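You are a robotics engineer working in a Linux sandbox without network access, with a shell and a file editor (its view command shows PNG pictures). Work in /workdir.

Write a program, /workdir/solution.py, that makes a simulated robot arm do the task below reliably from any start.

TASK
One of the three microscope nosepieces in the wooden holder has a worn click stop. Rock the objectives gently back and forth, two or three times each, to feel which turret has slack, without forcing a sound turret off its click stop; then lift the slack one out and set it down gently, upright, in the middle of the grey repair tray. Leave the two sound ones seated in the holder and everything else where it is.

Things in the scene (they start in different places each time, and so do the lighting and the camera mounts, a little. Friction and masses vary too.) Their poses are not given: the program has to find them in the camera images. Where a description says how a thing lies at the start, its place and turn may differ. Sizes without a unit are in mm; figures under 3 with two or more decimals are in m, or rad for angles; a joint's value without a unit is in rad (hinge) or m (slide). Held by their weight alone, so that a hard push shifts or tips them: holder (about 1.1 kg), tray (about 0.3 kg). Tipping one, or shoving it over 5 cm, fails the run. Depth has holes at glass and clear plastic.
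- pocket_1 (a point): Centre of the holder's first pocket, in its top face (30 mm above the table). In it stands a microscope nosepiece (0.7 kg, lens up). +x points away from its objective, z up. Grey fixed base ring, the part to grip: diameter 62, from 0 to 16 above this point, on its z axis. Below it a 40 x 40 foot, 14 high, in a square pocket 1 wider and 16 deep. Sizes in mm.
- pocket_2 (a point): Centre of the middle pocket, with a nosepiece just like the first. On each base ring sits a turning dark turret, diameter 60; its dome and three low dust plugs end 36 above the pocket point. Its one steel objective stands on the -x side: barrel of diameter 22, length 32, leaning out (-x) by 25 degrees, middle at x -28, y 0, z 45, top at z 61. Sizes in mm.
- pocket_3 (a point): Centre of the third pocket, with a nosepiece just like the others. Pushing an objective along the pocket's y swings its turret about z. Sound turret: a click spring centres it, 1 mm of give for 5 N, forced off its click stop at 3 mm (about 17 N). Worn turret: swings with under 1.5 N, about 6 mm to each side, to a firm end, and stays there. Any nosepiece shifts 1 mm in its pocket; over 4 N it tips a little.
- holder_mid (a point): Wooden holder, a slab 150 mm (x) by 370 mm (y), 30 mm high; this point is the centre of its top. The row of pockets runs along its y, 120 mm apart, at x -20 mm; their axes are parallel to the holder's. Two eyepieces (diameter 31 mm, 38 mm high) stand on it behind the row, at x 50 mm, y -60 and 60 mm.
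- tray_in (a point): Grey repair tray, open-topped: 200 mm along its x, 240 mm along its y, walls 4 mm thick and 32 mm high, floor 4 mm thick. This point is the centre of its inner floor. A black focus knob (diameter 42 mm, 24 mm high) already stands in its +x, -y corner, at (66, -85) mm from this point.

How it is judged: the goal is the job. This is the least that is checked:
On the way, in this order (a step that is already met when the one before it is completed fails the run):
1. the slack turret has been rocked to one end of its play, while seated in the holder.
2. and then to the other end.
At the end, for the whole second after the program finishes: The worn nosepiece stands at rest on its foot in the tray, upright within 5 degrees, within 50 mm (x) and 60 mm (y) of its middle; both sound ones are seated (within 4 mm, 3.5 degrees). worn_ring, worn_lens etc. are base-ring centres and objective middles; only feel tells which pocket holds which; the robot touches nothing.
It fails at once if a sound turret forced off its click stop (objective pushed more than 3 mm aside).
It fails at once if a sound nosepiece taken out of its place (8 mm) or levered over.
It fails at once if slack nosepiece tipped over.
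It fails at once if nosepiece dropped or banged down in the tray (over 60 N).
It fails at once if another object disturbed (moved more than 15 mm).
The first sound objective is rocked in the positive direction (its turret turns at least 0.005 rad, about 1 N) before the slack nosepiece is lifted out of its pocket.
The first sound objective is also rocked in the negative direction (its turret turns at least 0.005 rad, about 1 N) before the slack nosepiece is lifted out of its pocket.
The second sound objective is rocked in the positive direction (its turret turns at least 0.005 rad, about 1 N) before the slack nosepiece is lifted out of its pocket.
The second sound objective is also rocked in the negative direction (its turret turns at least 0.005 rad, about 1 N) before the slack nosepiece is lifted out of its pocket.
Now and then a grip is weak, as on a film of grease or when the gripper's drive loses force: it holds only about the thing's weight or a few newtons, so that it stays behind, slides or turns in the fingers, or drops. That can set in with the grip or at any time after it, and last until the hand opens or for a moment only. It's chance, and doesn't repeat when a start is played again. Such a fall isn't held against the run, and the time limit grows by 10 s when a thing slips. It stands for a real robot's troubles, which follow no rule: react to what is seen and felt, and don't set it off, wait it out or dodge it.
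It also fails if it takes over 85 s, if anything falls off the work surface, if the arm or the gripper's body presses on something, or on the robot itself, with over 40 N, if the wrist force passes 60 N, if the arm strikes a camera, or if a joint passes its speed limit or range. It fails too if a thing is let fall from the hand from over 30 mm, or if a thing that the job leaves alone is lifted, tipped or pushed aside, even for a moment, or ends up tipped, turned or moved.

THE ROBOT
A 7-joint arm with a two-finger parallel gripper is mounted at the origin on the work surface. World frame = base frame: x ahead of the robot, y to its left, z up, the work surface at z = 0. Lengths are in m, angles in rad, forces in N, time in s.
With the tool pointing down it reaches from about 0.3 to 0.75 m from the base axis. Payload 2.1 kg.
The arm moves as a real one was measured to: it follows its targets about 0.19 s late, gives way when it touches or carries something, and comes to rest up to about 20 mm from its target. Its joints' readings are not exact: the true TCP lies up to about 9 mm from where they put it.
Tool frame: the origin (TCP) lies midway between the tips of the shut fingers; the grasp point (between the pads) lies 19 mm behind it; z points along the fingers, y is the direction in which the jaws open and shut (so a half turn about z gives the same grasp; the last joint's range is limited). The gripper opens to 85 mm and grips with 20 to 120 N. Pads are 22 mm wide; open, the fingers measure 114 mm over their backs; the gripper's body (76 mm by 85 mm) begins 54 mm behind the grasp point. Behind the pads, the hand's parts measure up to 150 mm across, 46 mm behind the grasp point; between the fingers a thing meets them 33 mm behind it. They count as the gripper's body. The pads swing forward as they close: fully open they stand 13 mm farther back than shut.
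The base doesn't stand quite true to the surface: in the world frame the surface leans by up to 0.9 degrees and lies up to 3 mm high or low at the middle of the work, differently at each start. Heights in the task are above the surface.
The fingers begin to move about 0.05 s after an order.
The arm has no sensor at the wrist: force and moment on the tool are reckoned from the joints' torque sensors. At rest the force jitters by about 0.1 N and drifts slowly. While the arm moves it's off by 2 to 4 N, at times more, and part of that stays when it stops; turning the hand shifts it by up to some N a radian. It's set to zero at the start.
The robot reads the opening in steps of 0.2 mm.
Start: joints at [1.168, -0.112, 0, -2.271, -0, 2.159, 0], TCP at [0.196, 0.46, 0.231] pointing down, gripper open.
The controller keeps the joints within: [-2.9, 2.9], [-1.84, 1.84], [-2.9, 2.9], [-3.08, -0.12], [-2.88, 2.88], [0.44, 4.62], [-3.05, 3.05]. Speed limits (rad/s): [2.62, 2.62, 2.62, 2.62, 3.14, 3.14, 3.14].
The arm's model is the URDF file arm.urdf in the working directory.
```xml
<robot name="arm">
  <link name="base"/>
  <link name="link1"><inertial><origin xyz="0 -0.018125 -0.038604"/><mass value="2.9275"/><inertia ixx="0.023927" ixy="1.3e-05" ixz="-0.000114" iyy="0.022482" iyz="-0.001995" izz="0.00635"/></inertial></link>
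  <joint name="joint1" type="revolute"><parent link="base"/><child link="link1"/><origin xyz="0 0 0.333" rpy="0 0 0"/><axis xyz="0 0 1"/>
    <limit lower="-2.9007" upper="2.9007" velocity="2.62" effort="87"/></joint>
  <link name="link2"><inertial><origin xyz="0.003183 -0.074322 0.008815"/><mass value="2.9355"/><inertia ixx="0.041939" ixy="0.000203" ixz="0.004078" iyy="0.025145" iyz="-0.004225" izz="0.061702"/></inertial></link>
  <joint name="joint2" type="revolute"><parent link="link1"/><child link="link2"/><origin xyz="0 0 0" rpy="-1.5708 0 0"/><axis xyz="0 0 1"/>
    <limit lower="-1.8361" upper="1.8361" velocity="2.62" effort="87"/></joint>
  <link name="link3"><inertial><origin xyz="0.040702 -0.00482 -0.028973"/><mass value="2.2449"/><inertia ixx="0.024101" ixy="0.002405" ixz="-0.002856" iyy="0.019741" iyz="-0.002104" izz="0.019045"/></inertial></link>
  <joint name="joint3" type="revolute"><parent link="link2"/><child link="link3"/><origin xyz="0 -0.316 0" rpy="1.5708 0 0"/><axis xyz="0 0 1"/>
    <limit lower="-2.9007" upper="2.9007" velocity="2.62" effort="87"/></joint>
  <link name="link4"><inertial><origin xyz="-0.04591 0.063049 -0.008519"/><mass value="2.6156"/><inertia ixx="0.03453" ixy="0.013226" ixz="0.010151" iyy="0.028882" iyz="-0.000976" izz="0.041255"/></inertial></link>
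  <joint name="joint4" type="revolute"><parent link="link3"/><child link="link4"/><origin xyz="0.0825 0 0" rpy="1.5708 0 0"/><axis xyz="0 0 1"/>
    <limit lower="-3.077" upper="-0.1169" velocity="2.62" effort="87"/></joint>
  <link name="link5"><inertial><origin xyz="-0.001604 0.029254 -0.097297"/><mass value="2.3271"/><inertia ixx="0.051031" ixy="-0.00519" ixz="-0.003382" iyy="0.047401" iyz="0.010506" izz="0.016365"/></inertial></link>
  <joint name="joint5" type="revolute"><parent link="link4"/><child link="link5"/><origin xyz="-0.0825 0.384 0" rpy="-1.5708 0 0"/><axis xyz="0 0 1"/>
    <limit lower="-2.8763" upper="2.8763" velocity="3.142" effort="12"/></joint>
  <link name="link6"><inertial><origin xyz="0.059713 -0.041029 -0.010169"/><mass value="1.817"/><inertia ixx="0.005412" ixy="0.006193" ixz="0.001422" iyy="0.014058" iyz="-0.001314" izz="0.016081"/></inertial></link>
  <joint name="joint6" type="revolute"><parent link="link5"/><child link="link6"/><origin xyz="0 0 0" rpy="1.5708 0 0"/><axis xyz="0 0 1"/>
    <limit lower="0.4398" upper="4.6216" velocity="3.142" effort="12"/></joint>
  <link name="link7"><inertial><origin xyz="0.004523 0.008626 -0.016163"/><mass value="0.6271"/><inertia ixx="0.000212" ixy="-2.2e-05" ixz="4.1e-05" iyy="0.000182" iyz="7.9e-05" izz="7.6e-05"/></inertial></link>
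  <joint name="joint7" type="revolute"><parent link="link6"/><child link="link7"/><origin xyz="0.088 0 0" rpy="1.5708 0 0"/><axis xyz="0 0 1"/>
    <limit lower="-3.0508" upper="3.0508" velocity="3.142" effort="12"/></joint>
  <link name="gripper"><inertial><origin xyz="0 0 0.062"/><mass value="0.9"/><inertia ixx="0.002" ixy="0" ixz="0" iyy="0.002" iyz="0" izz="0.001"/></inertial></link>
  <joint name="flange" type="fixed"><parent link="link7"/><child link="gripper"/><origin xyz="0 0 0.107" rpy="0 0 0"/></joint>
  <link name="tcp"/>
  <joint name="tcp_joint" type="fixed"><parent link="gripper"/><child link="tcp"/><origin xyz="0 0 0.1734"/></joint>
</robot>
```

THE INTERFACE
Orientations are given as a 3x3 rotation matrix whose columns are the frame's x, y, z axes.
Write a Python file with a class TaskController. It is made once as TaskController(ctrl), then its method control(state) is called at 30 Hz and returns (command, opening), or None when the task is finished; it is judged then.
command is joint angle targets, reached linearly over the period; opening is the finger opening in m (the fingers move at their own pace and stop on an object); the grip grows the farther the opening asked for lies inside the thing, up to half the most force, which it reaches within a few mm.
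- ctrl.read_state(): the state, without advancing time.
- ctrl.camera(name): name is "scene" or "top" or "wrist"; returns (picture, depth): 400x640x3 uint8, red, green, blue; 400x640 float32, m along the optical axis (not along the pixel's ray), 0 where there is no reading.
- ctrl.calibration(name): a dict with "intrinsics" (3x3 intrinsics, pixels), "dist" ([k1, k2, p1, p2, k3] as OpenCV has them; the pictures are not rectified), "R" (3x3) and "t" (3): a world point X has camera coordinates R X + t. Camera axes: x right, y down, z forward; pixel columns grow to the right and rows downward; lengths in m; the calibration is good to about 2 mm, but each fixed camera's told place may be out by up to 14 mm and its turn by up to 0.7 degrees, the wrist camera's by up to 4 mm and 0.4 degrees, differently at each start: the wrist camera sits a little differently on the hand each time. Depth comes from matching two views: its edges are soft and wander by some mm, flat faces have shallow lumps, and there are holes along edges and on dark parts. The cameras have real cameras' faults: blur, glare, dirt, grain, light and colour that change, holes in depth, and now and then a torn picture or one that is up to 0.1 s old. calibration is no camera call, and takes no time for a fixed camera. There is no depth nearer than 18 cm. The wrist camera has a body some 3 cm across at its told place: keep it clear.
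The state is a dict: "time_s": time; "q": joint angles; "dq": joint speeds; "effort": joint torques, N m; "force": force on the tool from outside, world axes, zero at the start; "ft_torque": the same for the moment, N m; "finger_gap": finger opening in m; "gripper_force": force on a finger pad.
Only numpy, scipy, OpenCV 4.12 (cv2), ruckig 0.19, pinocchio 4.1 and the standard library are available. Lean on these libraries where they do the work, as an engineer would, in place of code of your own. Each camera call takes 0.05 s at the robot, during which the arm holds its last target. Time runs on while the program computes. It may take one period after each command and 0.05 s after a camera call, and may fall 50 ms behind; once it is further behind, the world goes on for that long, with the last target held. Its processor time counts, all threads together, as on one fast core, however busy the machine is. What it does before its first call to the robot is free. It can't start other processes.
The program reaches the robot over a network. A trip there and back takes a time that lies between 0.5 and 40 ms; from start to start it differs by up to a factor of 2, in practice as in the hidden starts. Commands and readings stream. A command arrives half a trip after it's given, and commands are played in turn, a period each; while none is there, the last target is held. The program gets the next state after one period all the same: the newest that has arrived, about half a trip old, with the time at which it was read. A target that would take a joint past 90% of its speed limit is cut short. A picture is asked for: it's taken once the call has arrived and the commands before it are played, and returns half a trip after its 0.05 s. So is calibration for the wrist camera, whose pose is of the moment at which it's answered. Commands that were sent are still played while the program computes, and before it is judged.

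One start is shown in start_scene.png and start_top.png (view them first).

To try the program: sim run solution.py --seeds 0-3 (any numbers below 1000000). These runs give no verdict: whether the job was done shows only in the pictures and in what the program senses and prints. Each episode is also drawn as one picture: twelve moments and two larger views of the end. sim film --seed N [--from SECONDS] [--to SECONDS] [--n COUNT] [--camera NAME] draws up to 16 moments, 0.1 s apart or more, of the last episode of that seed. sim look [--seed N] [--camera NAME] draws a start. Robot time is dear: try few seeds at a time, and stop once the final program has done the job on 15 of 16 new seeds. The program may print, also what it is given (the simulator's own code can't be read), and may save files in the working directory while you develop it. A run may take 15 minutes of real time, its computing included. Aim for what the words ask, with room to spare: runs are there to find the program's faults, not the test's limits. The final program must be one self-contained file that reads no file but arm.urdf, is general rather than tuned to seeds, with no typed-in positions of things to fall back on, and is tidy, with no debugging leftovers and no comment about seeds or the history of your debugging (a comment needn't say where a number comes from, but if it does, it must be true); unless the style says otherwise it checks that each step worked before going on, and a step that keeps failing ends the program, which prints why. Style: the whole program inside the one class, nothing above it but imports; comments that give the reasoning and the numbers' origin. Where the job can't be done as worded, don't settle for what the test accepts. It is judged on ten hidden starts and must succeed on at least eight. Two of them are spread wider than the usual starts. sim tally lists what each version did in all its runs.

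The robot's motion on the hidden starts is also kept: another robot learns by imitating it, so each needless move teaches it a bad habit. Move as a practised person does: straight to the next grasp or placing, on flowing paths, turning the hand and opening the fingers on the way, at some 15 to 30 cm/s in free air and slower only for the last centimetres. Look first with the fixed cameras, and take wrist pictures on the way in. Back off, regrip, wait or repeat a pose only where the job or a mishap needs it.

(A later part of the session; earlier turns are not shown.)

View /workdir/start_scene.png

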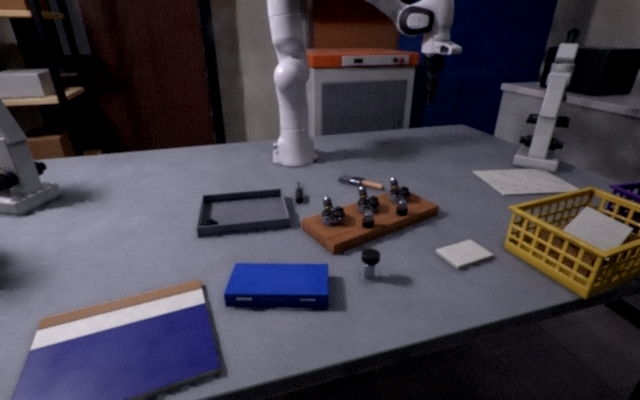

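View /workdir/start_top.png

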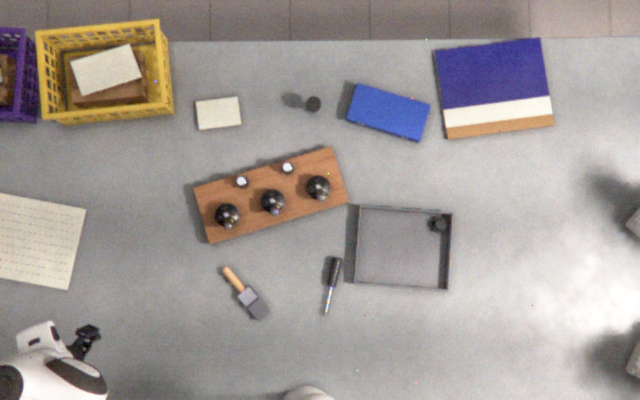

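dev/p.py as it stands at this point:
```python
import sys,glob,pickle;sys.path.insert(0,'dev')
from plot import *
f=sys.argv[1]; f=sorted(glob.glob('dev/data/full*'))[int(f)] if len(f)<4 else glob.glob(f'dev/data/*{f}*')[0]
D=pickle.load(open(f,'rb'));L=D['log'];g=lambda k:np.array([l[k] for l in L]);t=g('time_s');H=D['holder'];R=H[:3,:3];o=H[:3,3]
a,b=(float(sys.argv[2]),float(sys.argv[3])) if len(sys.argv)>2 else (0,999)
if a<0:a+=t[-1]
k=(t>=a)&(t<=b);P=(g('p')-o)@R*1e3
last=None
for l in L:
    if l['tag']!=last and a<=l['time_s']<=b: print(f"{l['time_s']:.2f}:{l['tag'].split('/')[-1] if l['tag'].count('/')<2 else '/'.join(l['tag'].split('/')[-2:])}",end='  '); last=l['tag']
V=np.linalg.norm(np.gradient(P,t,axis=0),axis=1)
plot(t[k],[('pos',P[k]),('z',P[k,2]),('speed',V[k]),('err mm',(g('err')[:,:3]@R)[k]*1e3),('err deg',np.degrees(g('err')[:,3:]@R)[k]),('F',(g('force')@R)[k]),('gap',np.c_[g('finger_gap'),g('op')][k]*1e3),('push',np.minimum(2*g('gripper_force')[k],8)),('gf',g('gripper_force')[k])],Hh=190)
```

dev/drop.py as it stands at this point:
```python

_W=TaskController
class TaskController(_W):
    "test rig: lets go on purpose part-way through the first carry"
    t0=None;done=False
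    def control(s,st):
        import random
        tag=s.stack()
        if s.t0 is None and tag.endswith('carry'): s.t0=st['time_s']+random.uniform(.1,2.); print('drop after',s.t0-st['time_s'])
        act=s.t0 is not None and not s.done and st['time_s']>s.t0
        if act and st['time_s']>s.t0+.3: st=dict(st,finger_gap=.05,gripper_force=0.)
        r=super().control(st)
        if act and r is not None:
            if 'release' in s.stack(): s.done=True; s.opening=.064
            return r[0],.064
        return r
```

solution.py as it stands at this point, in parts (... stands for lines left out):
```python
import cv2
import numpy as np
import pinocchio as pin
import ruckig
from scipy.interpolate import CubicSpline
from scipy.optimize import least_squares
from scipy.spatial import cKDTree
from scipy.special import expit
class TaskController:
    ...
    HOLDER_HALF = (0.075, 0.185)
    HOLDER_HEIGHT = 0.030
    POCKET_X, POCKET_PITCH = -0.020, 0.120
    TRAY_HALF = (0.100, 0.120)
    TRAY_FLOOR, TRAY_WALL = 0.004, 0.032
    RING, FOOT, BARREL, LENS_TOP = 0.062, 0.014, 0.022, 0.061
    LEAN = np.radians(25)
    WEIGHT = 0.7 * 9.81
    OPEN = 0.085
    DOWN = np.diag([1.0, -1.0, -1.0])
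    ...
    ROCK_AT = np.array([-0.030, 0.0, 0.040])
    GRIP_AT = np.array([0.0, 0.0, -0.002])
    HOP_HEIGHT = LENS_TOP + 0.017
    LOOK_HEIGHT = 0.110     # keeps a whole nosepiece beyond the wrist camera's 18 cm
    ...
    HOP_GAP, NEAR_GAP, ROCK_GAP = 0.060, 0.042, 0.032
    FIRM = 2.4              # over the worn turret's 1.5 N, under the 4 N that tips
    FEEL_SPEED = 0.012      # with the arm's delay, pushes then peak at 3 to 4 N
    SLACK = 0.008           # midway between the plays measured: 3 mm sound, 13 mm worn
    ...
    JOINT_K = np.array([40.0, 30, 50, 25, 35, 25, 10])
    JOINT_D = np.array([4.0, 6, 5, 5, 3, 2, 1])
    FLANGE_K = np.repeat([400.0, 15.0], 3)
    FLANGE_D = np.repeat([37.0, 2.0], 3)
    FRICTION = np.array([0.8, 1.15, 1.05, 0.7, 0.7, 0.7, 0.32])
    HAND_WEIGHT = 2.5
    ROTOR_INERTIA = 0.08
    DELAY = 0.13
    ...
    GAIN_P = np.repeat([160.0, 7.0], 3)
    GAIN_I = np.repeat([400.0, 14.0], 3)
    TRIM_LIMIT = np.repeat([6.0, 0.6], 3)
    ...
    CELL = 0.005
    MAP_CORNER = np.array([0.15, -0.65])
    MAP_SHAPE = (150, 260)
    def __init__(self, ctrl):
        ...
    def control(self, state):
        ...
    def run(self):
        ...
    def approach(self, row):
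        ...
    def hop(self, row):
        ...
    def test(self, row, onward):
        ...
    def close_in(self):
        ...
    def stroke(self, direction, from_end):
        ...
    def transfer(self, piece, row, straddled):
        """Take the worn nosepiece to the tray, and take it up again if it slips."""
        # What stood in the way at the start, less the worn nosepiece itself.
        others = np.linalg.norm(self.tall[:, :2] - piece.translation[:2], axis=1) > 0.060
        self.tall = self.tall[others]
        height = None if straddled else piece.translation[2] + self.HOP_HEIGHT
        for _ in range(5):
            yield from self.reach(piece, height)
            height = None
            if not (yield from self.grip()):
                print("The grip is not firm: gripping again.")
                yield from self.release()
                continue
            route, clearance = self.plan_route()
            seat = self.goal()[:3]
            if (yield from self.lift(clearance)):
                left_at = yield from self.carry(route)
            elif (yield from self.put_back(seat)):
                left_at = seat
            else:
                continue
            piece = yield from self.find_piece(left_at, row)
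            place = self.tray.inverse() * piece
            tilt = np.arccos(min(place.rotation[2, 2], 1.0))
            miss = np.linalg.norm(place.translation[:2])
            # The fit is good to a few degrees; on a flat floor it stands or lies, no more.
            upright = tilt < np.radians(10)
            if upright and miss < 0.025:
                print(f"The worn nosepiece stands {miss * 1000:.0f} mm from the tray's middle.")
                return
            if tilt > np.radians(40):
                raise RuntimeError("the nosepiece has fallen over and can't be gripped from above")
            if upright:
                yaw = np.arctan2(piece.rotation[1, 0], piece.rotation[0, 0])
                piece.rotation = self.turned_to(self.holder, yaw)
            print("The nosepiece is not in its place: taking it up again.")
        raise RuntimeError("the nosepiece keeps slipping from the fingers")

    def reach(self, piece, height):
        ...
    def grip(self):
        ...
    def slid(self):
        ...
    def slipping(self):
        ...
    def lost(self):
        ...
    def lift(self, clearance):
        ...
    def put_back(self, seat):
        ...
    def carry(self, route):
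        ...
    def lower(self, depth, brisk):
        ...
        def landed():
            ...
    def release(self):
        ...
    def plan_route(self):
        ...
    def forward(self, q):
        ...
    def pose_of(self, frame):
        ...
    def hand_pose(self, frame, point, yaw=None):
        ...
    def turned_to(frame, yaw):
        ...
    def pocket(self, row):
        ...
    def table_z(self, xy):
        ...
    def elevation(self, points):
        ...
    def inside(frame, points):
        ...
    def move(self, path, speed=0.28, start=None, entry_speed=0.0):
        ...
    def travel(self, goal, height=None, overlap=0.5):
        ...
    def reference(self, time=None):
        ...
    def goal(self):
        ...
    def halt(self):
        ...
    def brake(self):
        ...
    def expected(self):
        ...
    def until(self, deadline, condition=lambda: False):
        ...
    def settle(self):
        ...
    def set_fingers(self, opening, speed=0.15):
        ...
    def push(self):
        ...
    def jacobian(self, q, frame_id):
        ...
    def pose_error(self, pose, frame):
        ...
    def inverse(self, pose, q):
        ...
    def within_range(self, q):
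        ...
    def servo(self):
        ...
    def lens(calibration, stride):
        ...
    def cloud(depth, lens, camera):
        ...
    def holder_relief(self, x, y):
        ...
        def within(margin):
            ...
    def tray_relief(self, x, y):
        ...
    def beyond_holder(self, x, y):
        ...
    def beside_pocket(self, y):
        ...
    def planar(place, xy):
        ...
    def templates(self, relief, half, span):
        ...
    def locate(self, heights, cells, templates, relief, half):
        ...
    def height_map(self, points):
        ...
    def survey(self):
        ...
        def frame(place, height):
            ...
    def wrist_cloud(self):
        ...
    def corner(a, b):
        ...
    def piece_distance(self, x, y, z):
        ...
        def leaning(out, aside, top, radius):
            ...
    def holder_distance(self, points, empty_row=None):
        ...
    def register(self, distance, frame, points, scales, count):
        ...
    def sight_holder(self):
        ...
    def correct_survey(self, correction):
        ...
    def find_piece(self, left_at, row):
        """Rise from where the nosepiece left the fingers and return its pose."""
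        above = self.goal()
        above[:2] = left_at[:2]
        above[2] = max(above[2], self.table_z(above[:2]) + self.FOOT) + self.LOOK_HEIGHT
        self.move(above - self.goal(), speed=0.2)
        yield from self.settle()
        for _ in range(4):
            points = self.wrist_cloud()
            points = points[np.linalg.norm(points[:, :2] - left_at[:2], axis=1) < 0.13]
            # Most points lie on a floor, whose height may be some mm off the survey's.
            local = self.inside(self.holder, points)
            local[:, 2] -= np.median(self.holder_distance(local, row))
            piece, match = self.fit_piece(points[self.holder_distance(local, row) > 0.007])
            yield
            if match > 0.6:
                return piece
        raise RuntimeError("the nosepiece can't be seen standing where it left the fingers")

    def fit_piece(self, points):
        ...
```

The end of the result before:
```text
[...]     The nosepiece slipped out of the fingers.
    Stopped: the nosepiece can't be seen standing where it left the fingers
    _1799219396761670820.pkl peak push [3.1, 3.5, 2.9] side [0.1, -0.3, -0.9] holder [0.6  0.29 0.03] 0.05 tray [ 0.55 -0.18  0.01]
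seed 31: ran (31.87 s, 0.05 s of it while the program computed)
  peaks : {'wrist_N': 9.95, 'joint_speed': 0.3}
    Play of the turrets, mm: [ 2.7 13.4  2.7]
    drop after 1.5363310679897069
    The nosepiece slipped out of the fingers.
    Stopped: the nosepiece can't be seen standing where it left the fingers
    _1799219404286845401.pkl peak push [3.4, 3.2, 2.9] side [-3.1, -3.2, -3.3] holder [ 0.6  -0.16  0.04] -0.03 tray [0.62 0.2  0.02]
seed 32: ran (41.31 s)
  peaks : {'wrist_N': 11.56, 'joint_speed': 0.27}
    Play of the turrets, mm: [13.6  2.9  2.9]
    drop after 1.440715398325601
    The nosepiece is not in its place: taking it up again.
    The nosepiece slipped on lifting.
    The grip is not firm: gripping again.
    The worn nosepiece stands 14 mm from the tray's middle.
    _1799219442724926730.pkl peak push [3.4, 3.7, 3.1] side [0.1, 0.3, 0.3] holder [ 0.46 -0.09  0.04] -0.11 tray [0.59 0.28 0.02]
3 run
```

```bash
cd /workdir; python3 -c "
import cv2,numpy as np,glob
cv2.imwrite('m.png',np.vstack([cv2.imread(glob.glob(f'pics/film_*_{s}.png')[0])[675:] for s in (30,31,32)]))"; python3 dev/p.py 761670820 -4 999 >/dev/null 2>&1; cp m.png m2.png;  python3 -c "
import cv2,numpy as np,glob
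cv2.imwrite('m.png',np.vstack([cv2.imread(glob.glob(f'pics/film_*_{s}.png')[0])[675:] for s in (30,31,32)]))"; sim film --seed 30 --from 26.6 --to 28.1 --n 16 --camera scene
```

View /workdir/m.png

```text
picture: /workdir/pics/part_0_30.png
```

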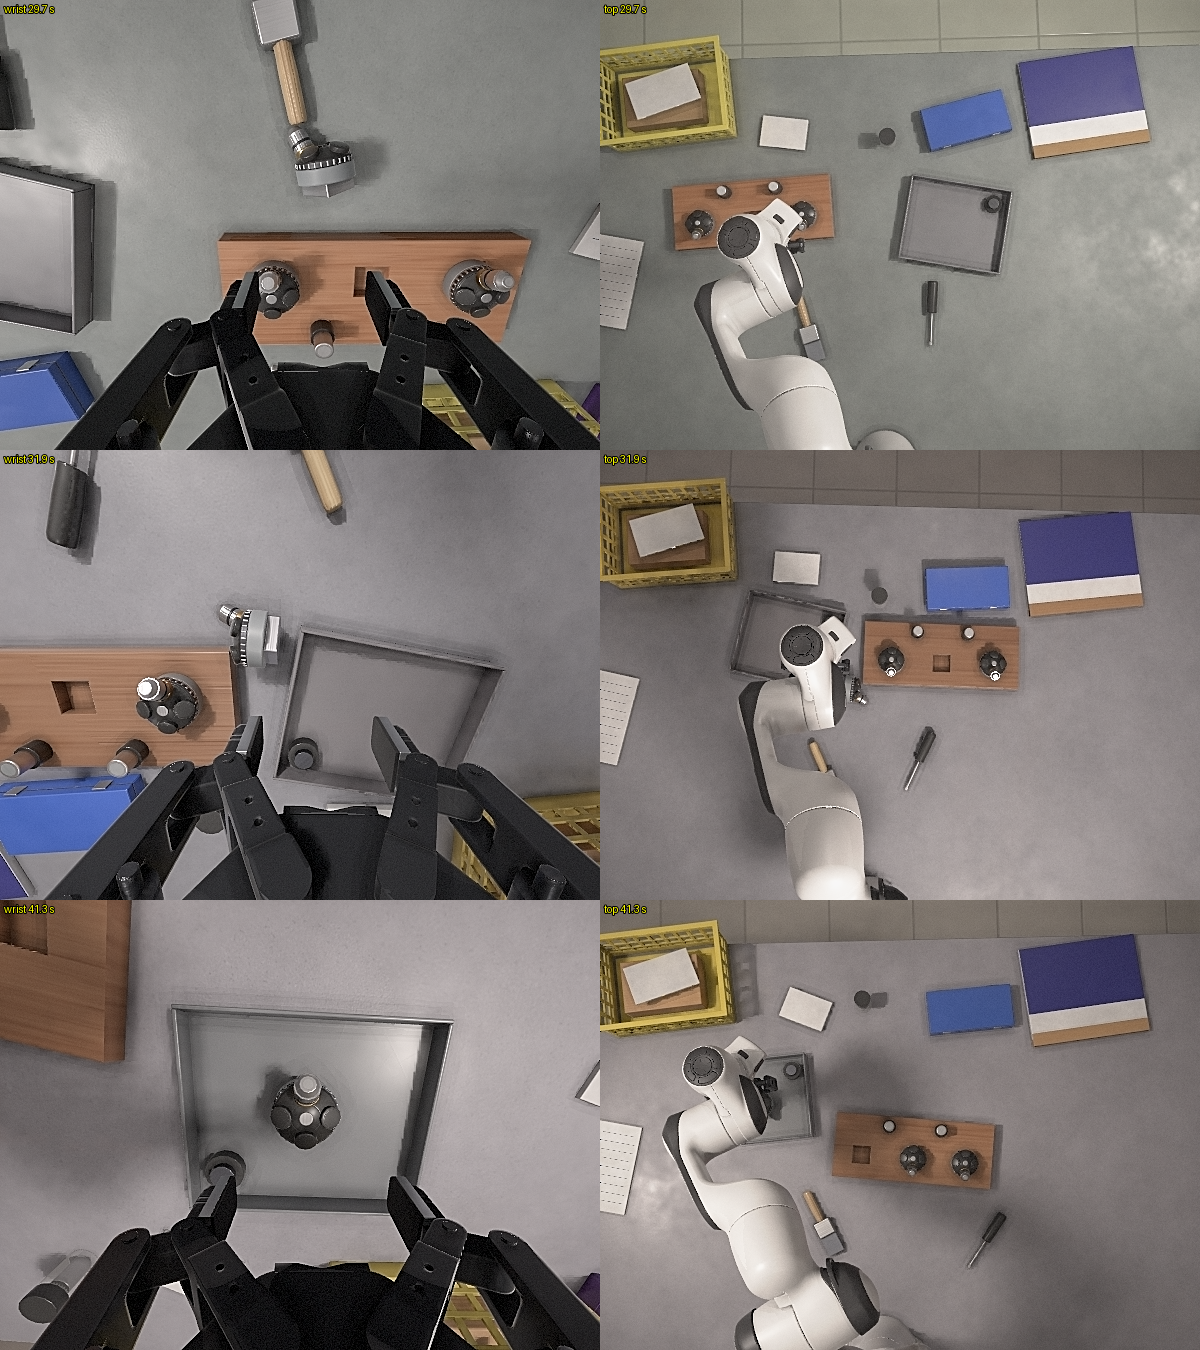

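```bash
cd /workdir; python3 dev/p.py 724926730 28 999; sim film --seed 32 --from 29.5 --to 38.5 --n 16 --camera wrist; cp pics/part_*_32.png m2.png
```

View /workdir/m.png

View /workdir/m2.png

```text
28.02:carry  28.45:carry/lower  28.85:carry/release  29.08:find_piece/settle  30.12:find_piece  30.22:reach/settle  31.88:grip  32.52:lift  32.95:put_back/release  33.35:reach/settle  33.98:grip  34.65:release  35.05:reach/settle  35.12:grip  35.75:lift  36.32:carry  36.55:carry/lower  38.45:carry/release  38.85:find_piece/settle  39.88:find_piece  picture: /workdir/pics/part_1_32.png
```

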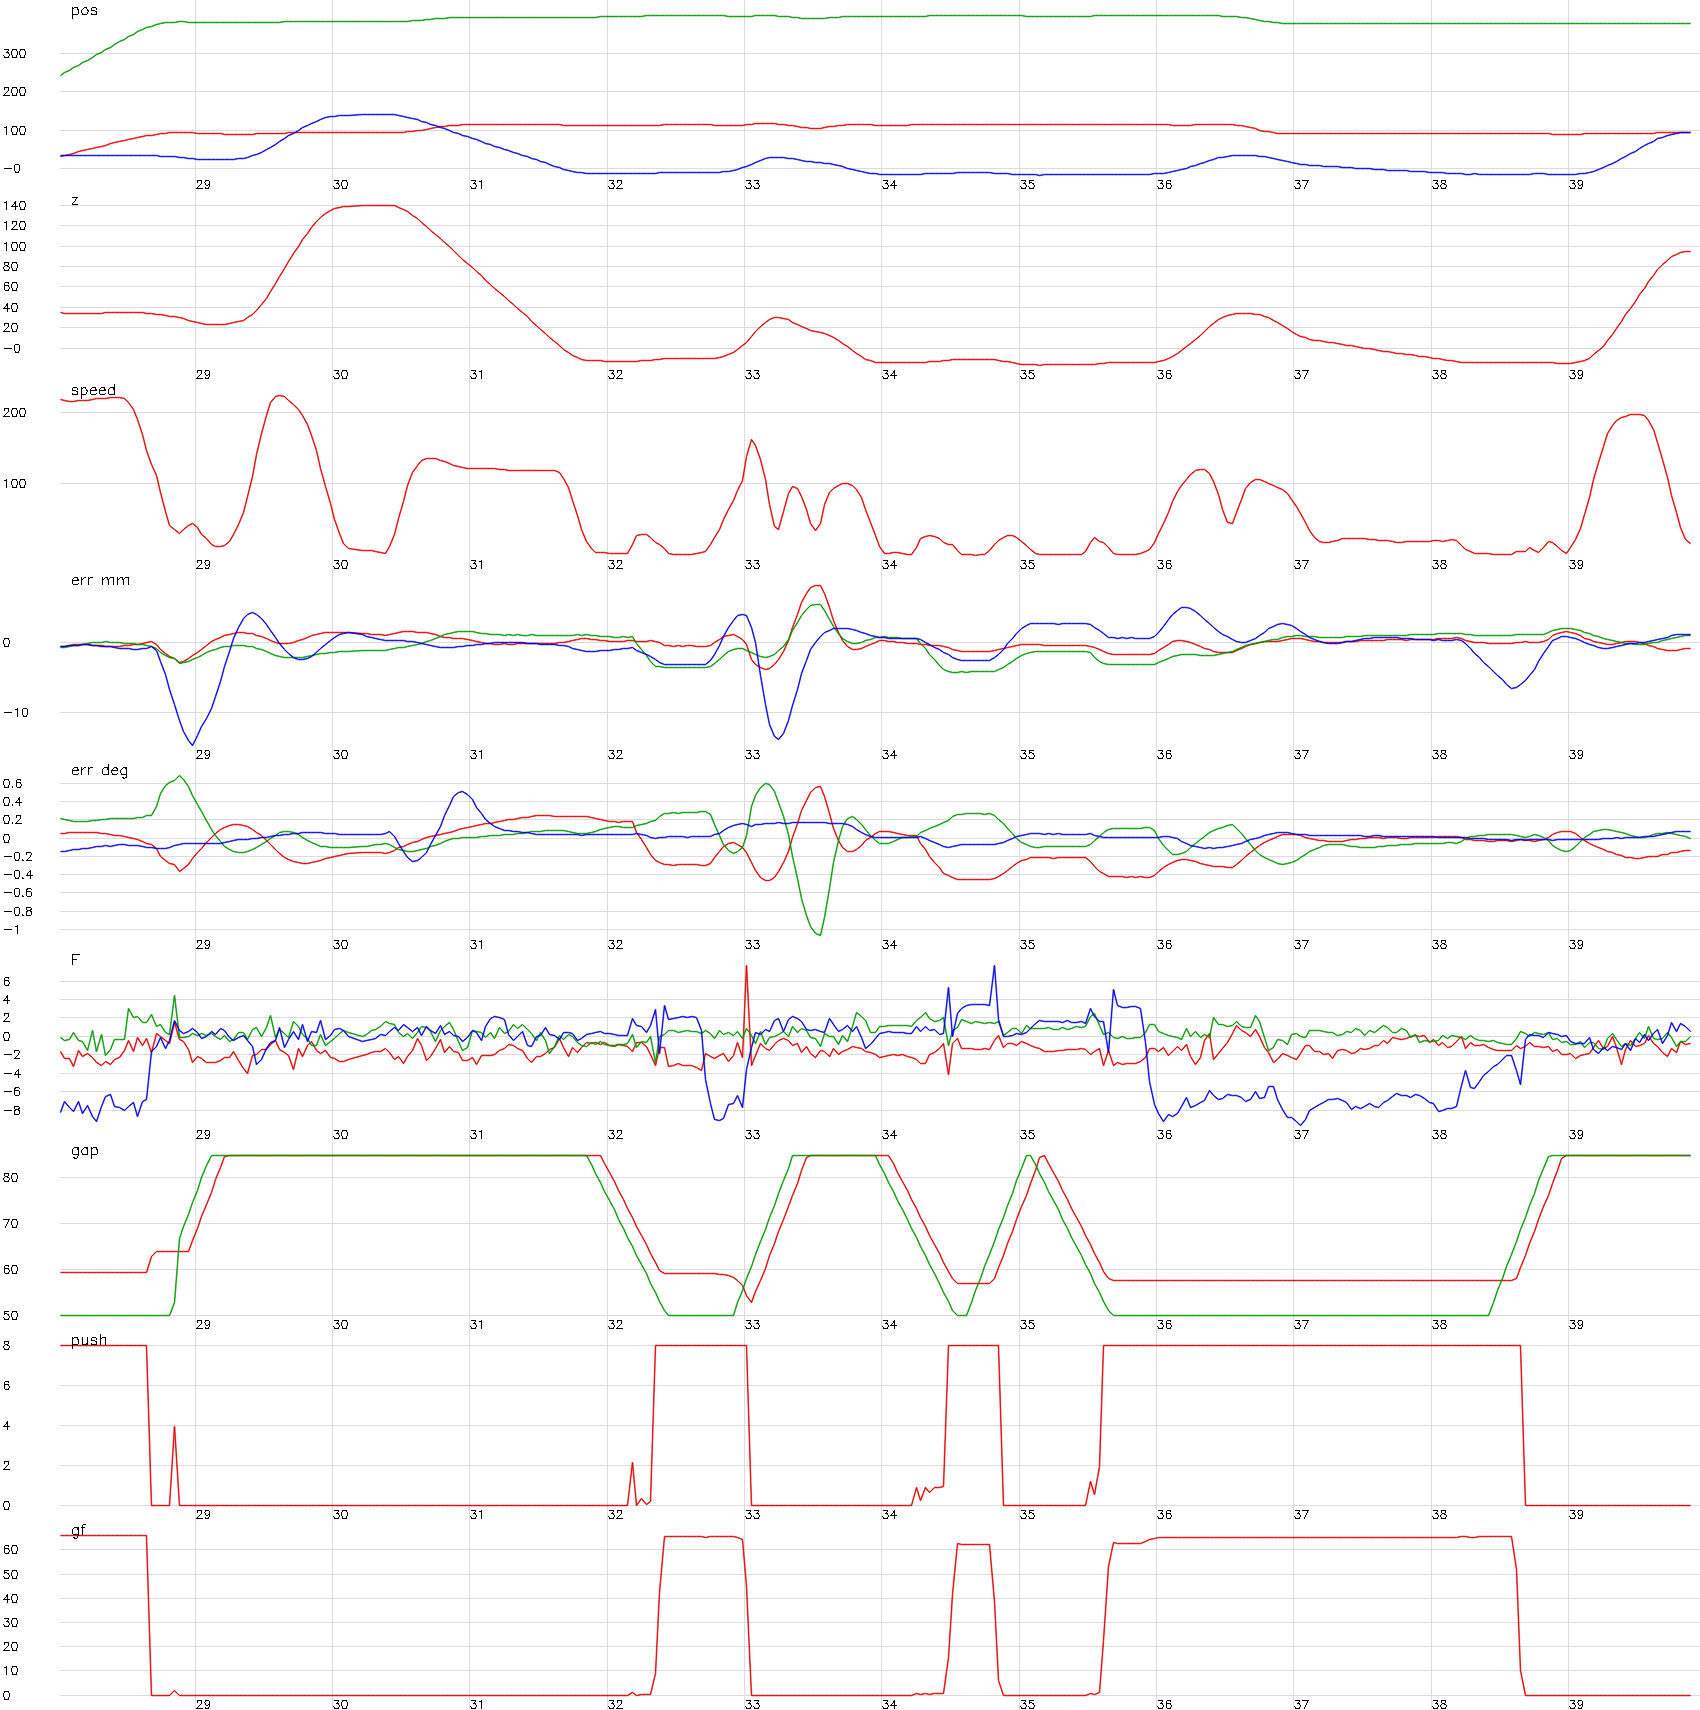

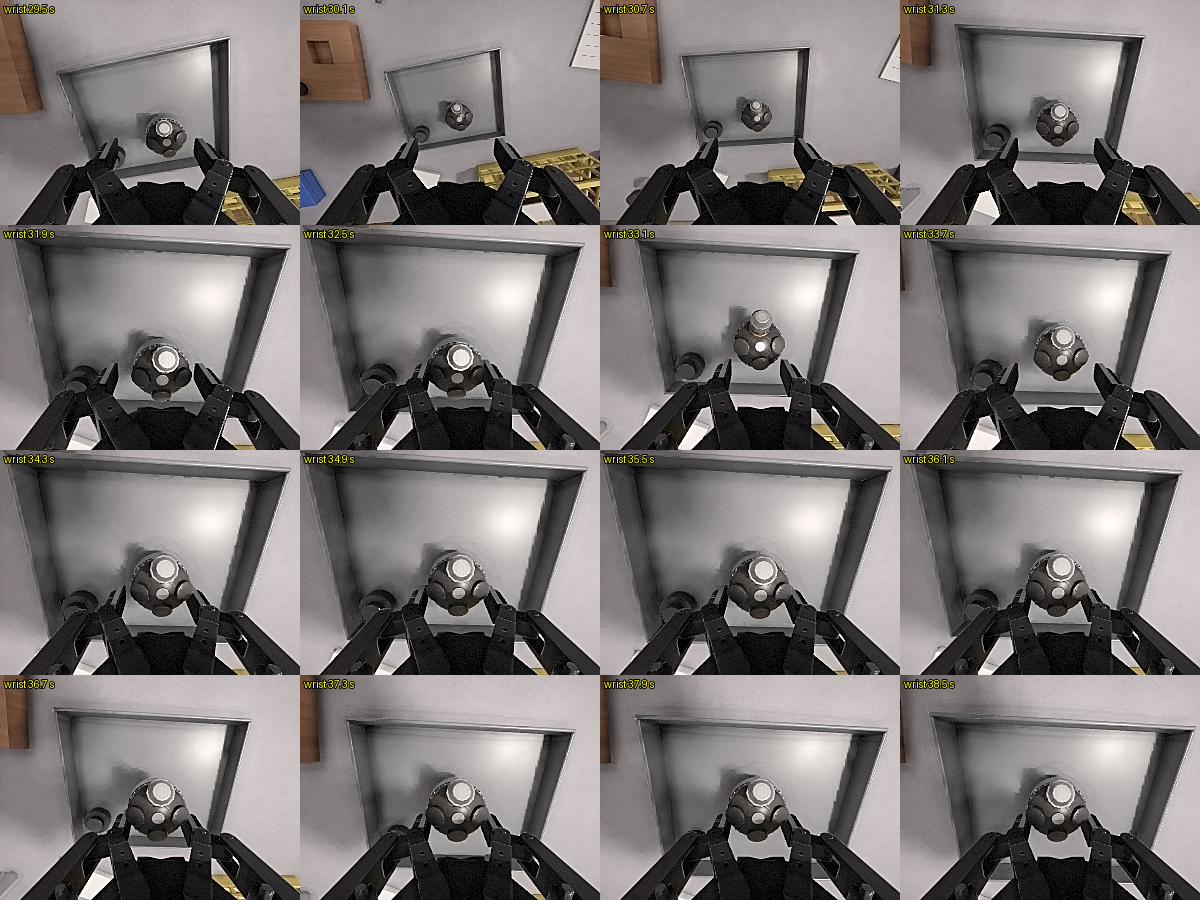

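```bash
cd /workdir; python3 - <<'E'
s=open('solution.py').read()
def R(a,b):
    global s
    assert s.count(a)==1,a
    s=s.replace(a,b)
def between(a,b,new):
    global s
    i=s.index(a);j=s.index(b,i); s=s[:i]+new+s[j:]
between('''        for _ in range(5):
            yield from self.reach''','''            piece = yield from self.find_piece''','''        for attempt in range(5):
            yield from self.reach(piece, height)
            height, left_at, risen = None, self.goal()[:3], False
            if (yield from self.grip()):
                route, clearance = self.plan_route()
                if (yield from self.lift(clearance)):
                    left_at, risen = (yield from self.carry(route)), True
                else:
                    risen = yield from self.put_back(left_at)
            else:
                print("The grip is not firm.")
                yield from self.release()
            # Still in its pocket it can't have shifted, so one more try needs no look.
            if attempt == 0 and not risen:
                continue
''')
R('''        above[2] = max(above[2], self.table_z(above[:2]) + self.FOOT) + self.LOOK_HEIGHT
''','''        # Its ring is no higher than the hand held it, nor than if it stood on the holder.
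        on_holder = self.table_z(above[:2]) + self.HOLDER_HEIGHT + self.FOOT
        above[2] = min(above[2], on_holder) + self.LOOK_HEIGHT
''')
open('solution.py','w').write(s)
E
sed -i "s/if 'release' in s.stack():/if 'release' in s.stack() or 'find_piece' in s.stack():/" dev/drop.py
sed -n '/def transfer/,/def forward/p' solution.py; awk 'length>100' solution.py; sim run solution.py --seeds 100-107 | sed 's/(forces smoothed.*limit)//' | grep -v '^  printed'
```

```text
    def transfer(self, piece, row, straddled):
        """Take the worn nosepiece to the tray, and take it up again if it slips."""
        # What stood in the way at the start, less the worn nosepiece itself.
        others = np.linalg.norm(self.tall[:, :2] - piece.translation[:2], axis=1) > 0.060
        self.tall = self.tall[others]
        height = None if straddled else piece.translation[2] + self.HOP_HEIGHT
        for attempt in range(5):
            yield from self.reach(piece, height)
            height, left_at, risen = None, self.goal()[:3], False
            if (yield from self.grip()):
                route, clearance = self.plan_route()
                if (yield from self.lift(clearance)):
                    left_at, risen = (yield from self.carry(route)), True
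                else:
                    risen = yield from self.put_back(left_at)
            else:
                print("The grip is not firm.")
                yield from self.release()
            # Still in its pocket it can't have shifted, so one more try needs no look.
            if attempt == 0 and not risen:
                continue
            piece = yield from self.find_piece(left_at, row)
            place = self.tray.inverse() * piece
            tilt = np.arccos(min(place.rotation[2, 2], 1.0))
            miss = np.linalg.norm(place.translation[:2])
            # The fit is good to a few degrees; on a flat floor it stands or lies, no more.
            upright = tilt < np.radians(10)
            if upright and miss < 0.025:
                print(f"The worn nosepiece stands {miss * 1000:.0f} mm from the tray's middle.")
                return
            if tilt > np.radians(40):
                raise RuntimeError("the nosepiece has fallen over and can't be gripped from above")
            if upright:
                yaw = np.arctan2(piece.rotation[1, 0], piece.rotation[0, 0])
                piece.rotation = self.turned_to(self.holder, yaw)
            print("The nosepiece is not in its place: taking it up again.")
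        raise RuntimeError("the nosepiece keeps slipping from the fingers")

    def reach(self, piece, height):
        """Bring the open fingers down round the base ring."""
        self.set_fingers(self.OPEN)
        self.travel(self.hand_pose(piece, self.GRIP_AT), height=height, overlap=0.45)
        yield from self.settle()

    def grip(self):
        """Close on the ring and tell whether it is held firmly."""
        self.pressing = True
        self.set_fingers(self.RING - 0.012, 0.06)
        yield from self.until(self.now + 1.2, lambda: self.state["gripper_force"] > 45)
        yield from self.until(self.now + 0.1)
        self.held_gap = self.state["finger_gap"]
        self.held_force = self.state["gripper_force"]
        # Measured: at full force the fingers read 2.4 mm less than the ring's width.
        return abs(self.held_gap - (self.RING - 0.002)) < 0.003 and self.held_force > 30

    def slid(self):
        """The pads have left the ring for the turret, which is 2 mm thinner."""
        return self.state["finger_gap"] < self.held_gap - 0.0012

    def slipping(self):
        return self.slid() or self.state["gripper_force"] < 0.4 * self.held_force

    def lost(self):
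        return self.state["finger_gap"] < self.RING - 0.008

    def lift(self, clearance):
        """Draw the foot straight up; False if the grip slips before it is out of its seat."""
        seat = self.goal()[:3]
        rise = max(clearance + self.FOOT + self.GRIP_AT[2] - self.elevation(seat), 0.025)
        self.load_goal, self.pressing = self.WEIGHT, False
        top = self.move(np.r_[self.holder.rotation[:, 2] * rise, 0, 0, 0], speed=0.08 + rise / 2)
        # The carry blends into the last few mm of the rise.
        yield from self.until(top - 0.2, lambda: self.slipping()
                              or self.hand.translation[2] - seat[2] > self.FOOT + 0.008)
        if self.slipping():
            return False
        yield from self.until(top - 0.2, self.lost)
        return True

    def put_back(self, seat):
        """After a slip on lifting, let go at the seat; tell whether the nosepiece had risen."""
        print("The nosepiece slipped on lifting.")
        # The pads overlap the ring by 12 mm, all of which has slid if they have left it.
        risen = self.hand.translation[2] - seat[2] - 0.012 * self.slid() > 0.004
        self.halt()
        if risen or not self.slid():
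            # The arm's overshoot must have passed, or it would feel like a landing.
            if not (yield from self.until(self.now + 0.4, self.lost)):
                risen = True
                yield from self.lower(self.goal()[2] - seat[2], 0.0)
        yield from self.release()
        return risen

    def carry(self, route):
        """Carry the nosepiece to the tray's middle and set it down; return where it was left."""
        goal = self.hand_pose(self.tray, self.GRIP_AT + [0, 0, self.FOOT], yaw=self.goal()[5])
        path = np.outer(np.linspace(0, 1, len(route)), goal - self.goal())
        path[:, :2] = route - route[0]
        path[:, 2] = self.table_z(route) - self.table_z(route[0])
        # 0.35 s before the end the hand is 30 mm from it, well inside the tray's walls.
        inside_walls = self.move(path, speed=0.22) - 0.35
        sag = 0.018
        if (yield from self.until(inside_walls, self.slid)) and not self.lost():
            # Held by its turret it hangs lower, and must still clear the wall.
            self.move(np.array([0, 0, sag, 0, 0, 0]))
        if not (yield from self.until(inside_walls, self.lost)):
            # The floor is felt for over 20 mm on either side of where it should be met.
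            drop = self.goal()[2] - goal[2]
            landed = yield from self.lower(drop + 0.020, drop - 0.020 - sag * self.slipping())
            if not landed and not self.lost():
                raise RuntimeError("the tray's floor was not felt")
        left_at = self.hand.translation.copy()
        if self.lost():
            # No waiting here: the fingers must open and rise before they can drag it.
            print("The nosepiece slipped out of the fingers.")
            self.brake()
            self.set_fingers(self.OPEN)
            self.load_goal, self.pressing = 0.0, False
        else:
            yield from self.release()
        return left_at

    def lower(self, depth, brisk):
        """Go down by at most depth, the first part briskly; True once the foot bears weight."""
        down = np.r_[-self.holder.rotation[:, 2], 0, 0, 0]
        brisk = max(brisk, 0.0)
        slow_start = self.now + 0.6 * (self.move(down * brisk, speed=0.12) - self.now)
        end = self.move(down * (depth - brisk), speed=0.02, start=slow_start)
        yield from self.until(slow_start, self.lost)
        hanging = self.state["force"][2]

        def landed():
            # Force alone is too noisy while moving: the hand must also have been held up.
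            rise = self.state["force"][2] - hanging
            held_up = self.hand.translation[2] - self.expected()[2]
            return (held_up > 0.004 and rise > 3.0) or held_up > 0.008 or rise > 15.0

        self.pressing = True
        yield from self.until(end + 0.3, lambda: landed() or self.lost())
        if self.lost() or not landed():
            return False
        # Unwind the arm's spring as the weight goes, so the hand stays put on opening.
        self.halt()
        self.move(down * (self.reference()[2] - self.hand.translation[2]))
        return True

    def release(self):
        self.load_goal = 0.0
        self.set_fingers(self.OPEN, 0.08)
        opened = yield from self.until(
            self.now + 2.0, lambda: self.state["finger_gap"] > self.RING + 0.012)
        self.pressing = False
        if not opened:
            raise RuntimeError("the fingers do not open")

    def plan_route(self):
        """Return the xy path to the tray and the foot's height above the table on it.

        The route is low: the shortest Bezier curve that bows round whatever is tall, so
        that a slip means a short fall, never onto a sound nosepiece. Failing that, it
        goes straight over the top.
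        """
        start, end = self.goal()[:2], self.tray.translation[:2]
        low = self.TRAY_WALL + 0.020
        # 45 mm from the TCP to a finger's back or the objective's tip, and 15 mm to spare.
        room = 0.060
        u = np.linspace(0, 1, 30)[:, None]
        line = start + (2 * u ** 2 - u ** 3) * (end - start)
        bows = np.mgrid[-9:10, -9:10].reshape(2, -1, 1, 1) * 0.03
        routes = line + (3 * u * (1 - u) * ((1 - u) * bows[0] + u * bows[1])
                         * self.holder.rotation[:2, 0])
        clear = cKDTree(self.tall[:, :2]).query(routes, distance_upper_bound=room)[0] > room
        # Nearer to the base than 0.33 m, joint 4 comes close to its limit.
        reach = np.linalg.norm(routes, axis=2)
        ends = np.linalg.norm([start, end], axis=1)
        clear &= (reach > min(0.33, *ends) - 1e-6) & (reach < max(0.75, *ends) + 1e-6)
        lengths = np.linalg.norm(np.diff(routes, axis=1), axis=2).sum(axis=1)
        lengths[~clear.all(axis=1)] = np.inf
        if lengths.min() < np.inf:
            return routes[lengths.argmin()], low
        near = cKDTree(line).query(self.tall[:, :2])[0] < room
        return line, max(low, self.tall[near, 2].max(initial=0.0) + 0.025)

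    # ------------------------------------------------------------------ frames

    def forward(self, q):
seed 100: ran (32.01 s, 0.1 s of it while the program computed)
  peaks : {'wrist_N': 11.18, 'joint_speed': 0.28}
    Play of the turrets, mm: [ 2.5  2.7 13.1]
    The worn nosepiece stands 5 mm from the tray's middle.
seed 101: ran (33.29 s)
  peaks : {'wrist_N': 10.77, 'joint_speed': 0.22}
    Play of the turrets, mm: [13.4  2.7  2.8]
    The worn nosepiece stands 2 mm from the tray's middle.
seed 102: ran (31.53 s)
  peaks : {'wrist_N': 10.11, 'joint_speed': 0.25}
    Play of the turrets, mm: [ 2.4  2.5 12.8]
    The worn nosepiece stands 4 mm from the tray's middle.
seed 103: ran (32.92 s, 0.08 s of it while the program computed)
  peaks : {'wrist_N': 8.02, 'joint_speed': 0.29}
    Play of the turrets, mm: [ 2.6  2.7 13.2]
    The worn nosepiece stands 3 mm from the tray's middle.
seed 104: ran (31.45 s)
  peaks : {'wrist_N': 8.99, 'joint_speed': 0.25}
    Play of the turrets, mm: [ 2.6  2.7 13.3]
    The worn nosepiece stands 4 mm from the tray's middle.
seed 105: ran (32.66 s, 0.06 s of it while the program computed)
  peaks : {'wrist_N': 11.44, 'joint_speed': 0.28}
    Play of the turrets, mm: [ 2.6 13.3  2.6]
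    The worn nosepiece stands 0 mm from the tray's middle.
seed 106: ran (34.14 s)
  peaks : {'wrist_N': 10.03, 'joint_speed': 0.33}
    Play of the turrets, mm: [ 2.6 13.4  2.7]
    The worn nosepiece stands 4 mm from the tray's middle.
seed 107: ran (31.48 s, 0.05 s of it while the program computed)
  peaks : {'wrist_N': 9.08, 'joint_speed': 0.17}
    Play of the turrets, mm: [ 2.7  2.7 13. ]
    The worn nosepiece stands 2 mm from the tray's middle.
seed 100 drawn, picture: /workdir/pics/film_45_100.png
seed 101 drawn, picture: /workdir/pics/film_45_101.png
seed 102 drawn, picture: /workdir/pics/film_45_102.png
seed 103 drawn, picture: /workdir/pics/film_45_103.png
seed 104 drawn, picture: /workdir/pics/film_45_104.png
seed 105 drawn, picture: /workdir/pics/film_45_105.png
seed 106 drawn, picture: /workdir/pics/film_45_106.png
seed 107 drawn, picture: /workdir/pics/film_45_107.png
8 run
```

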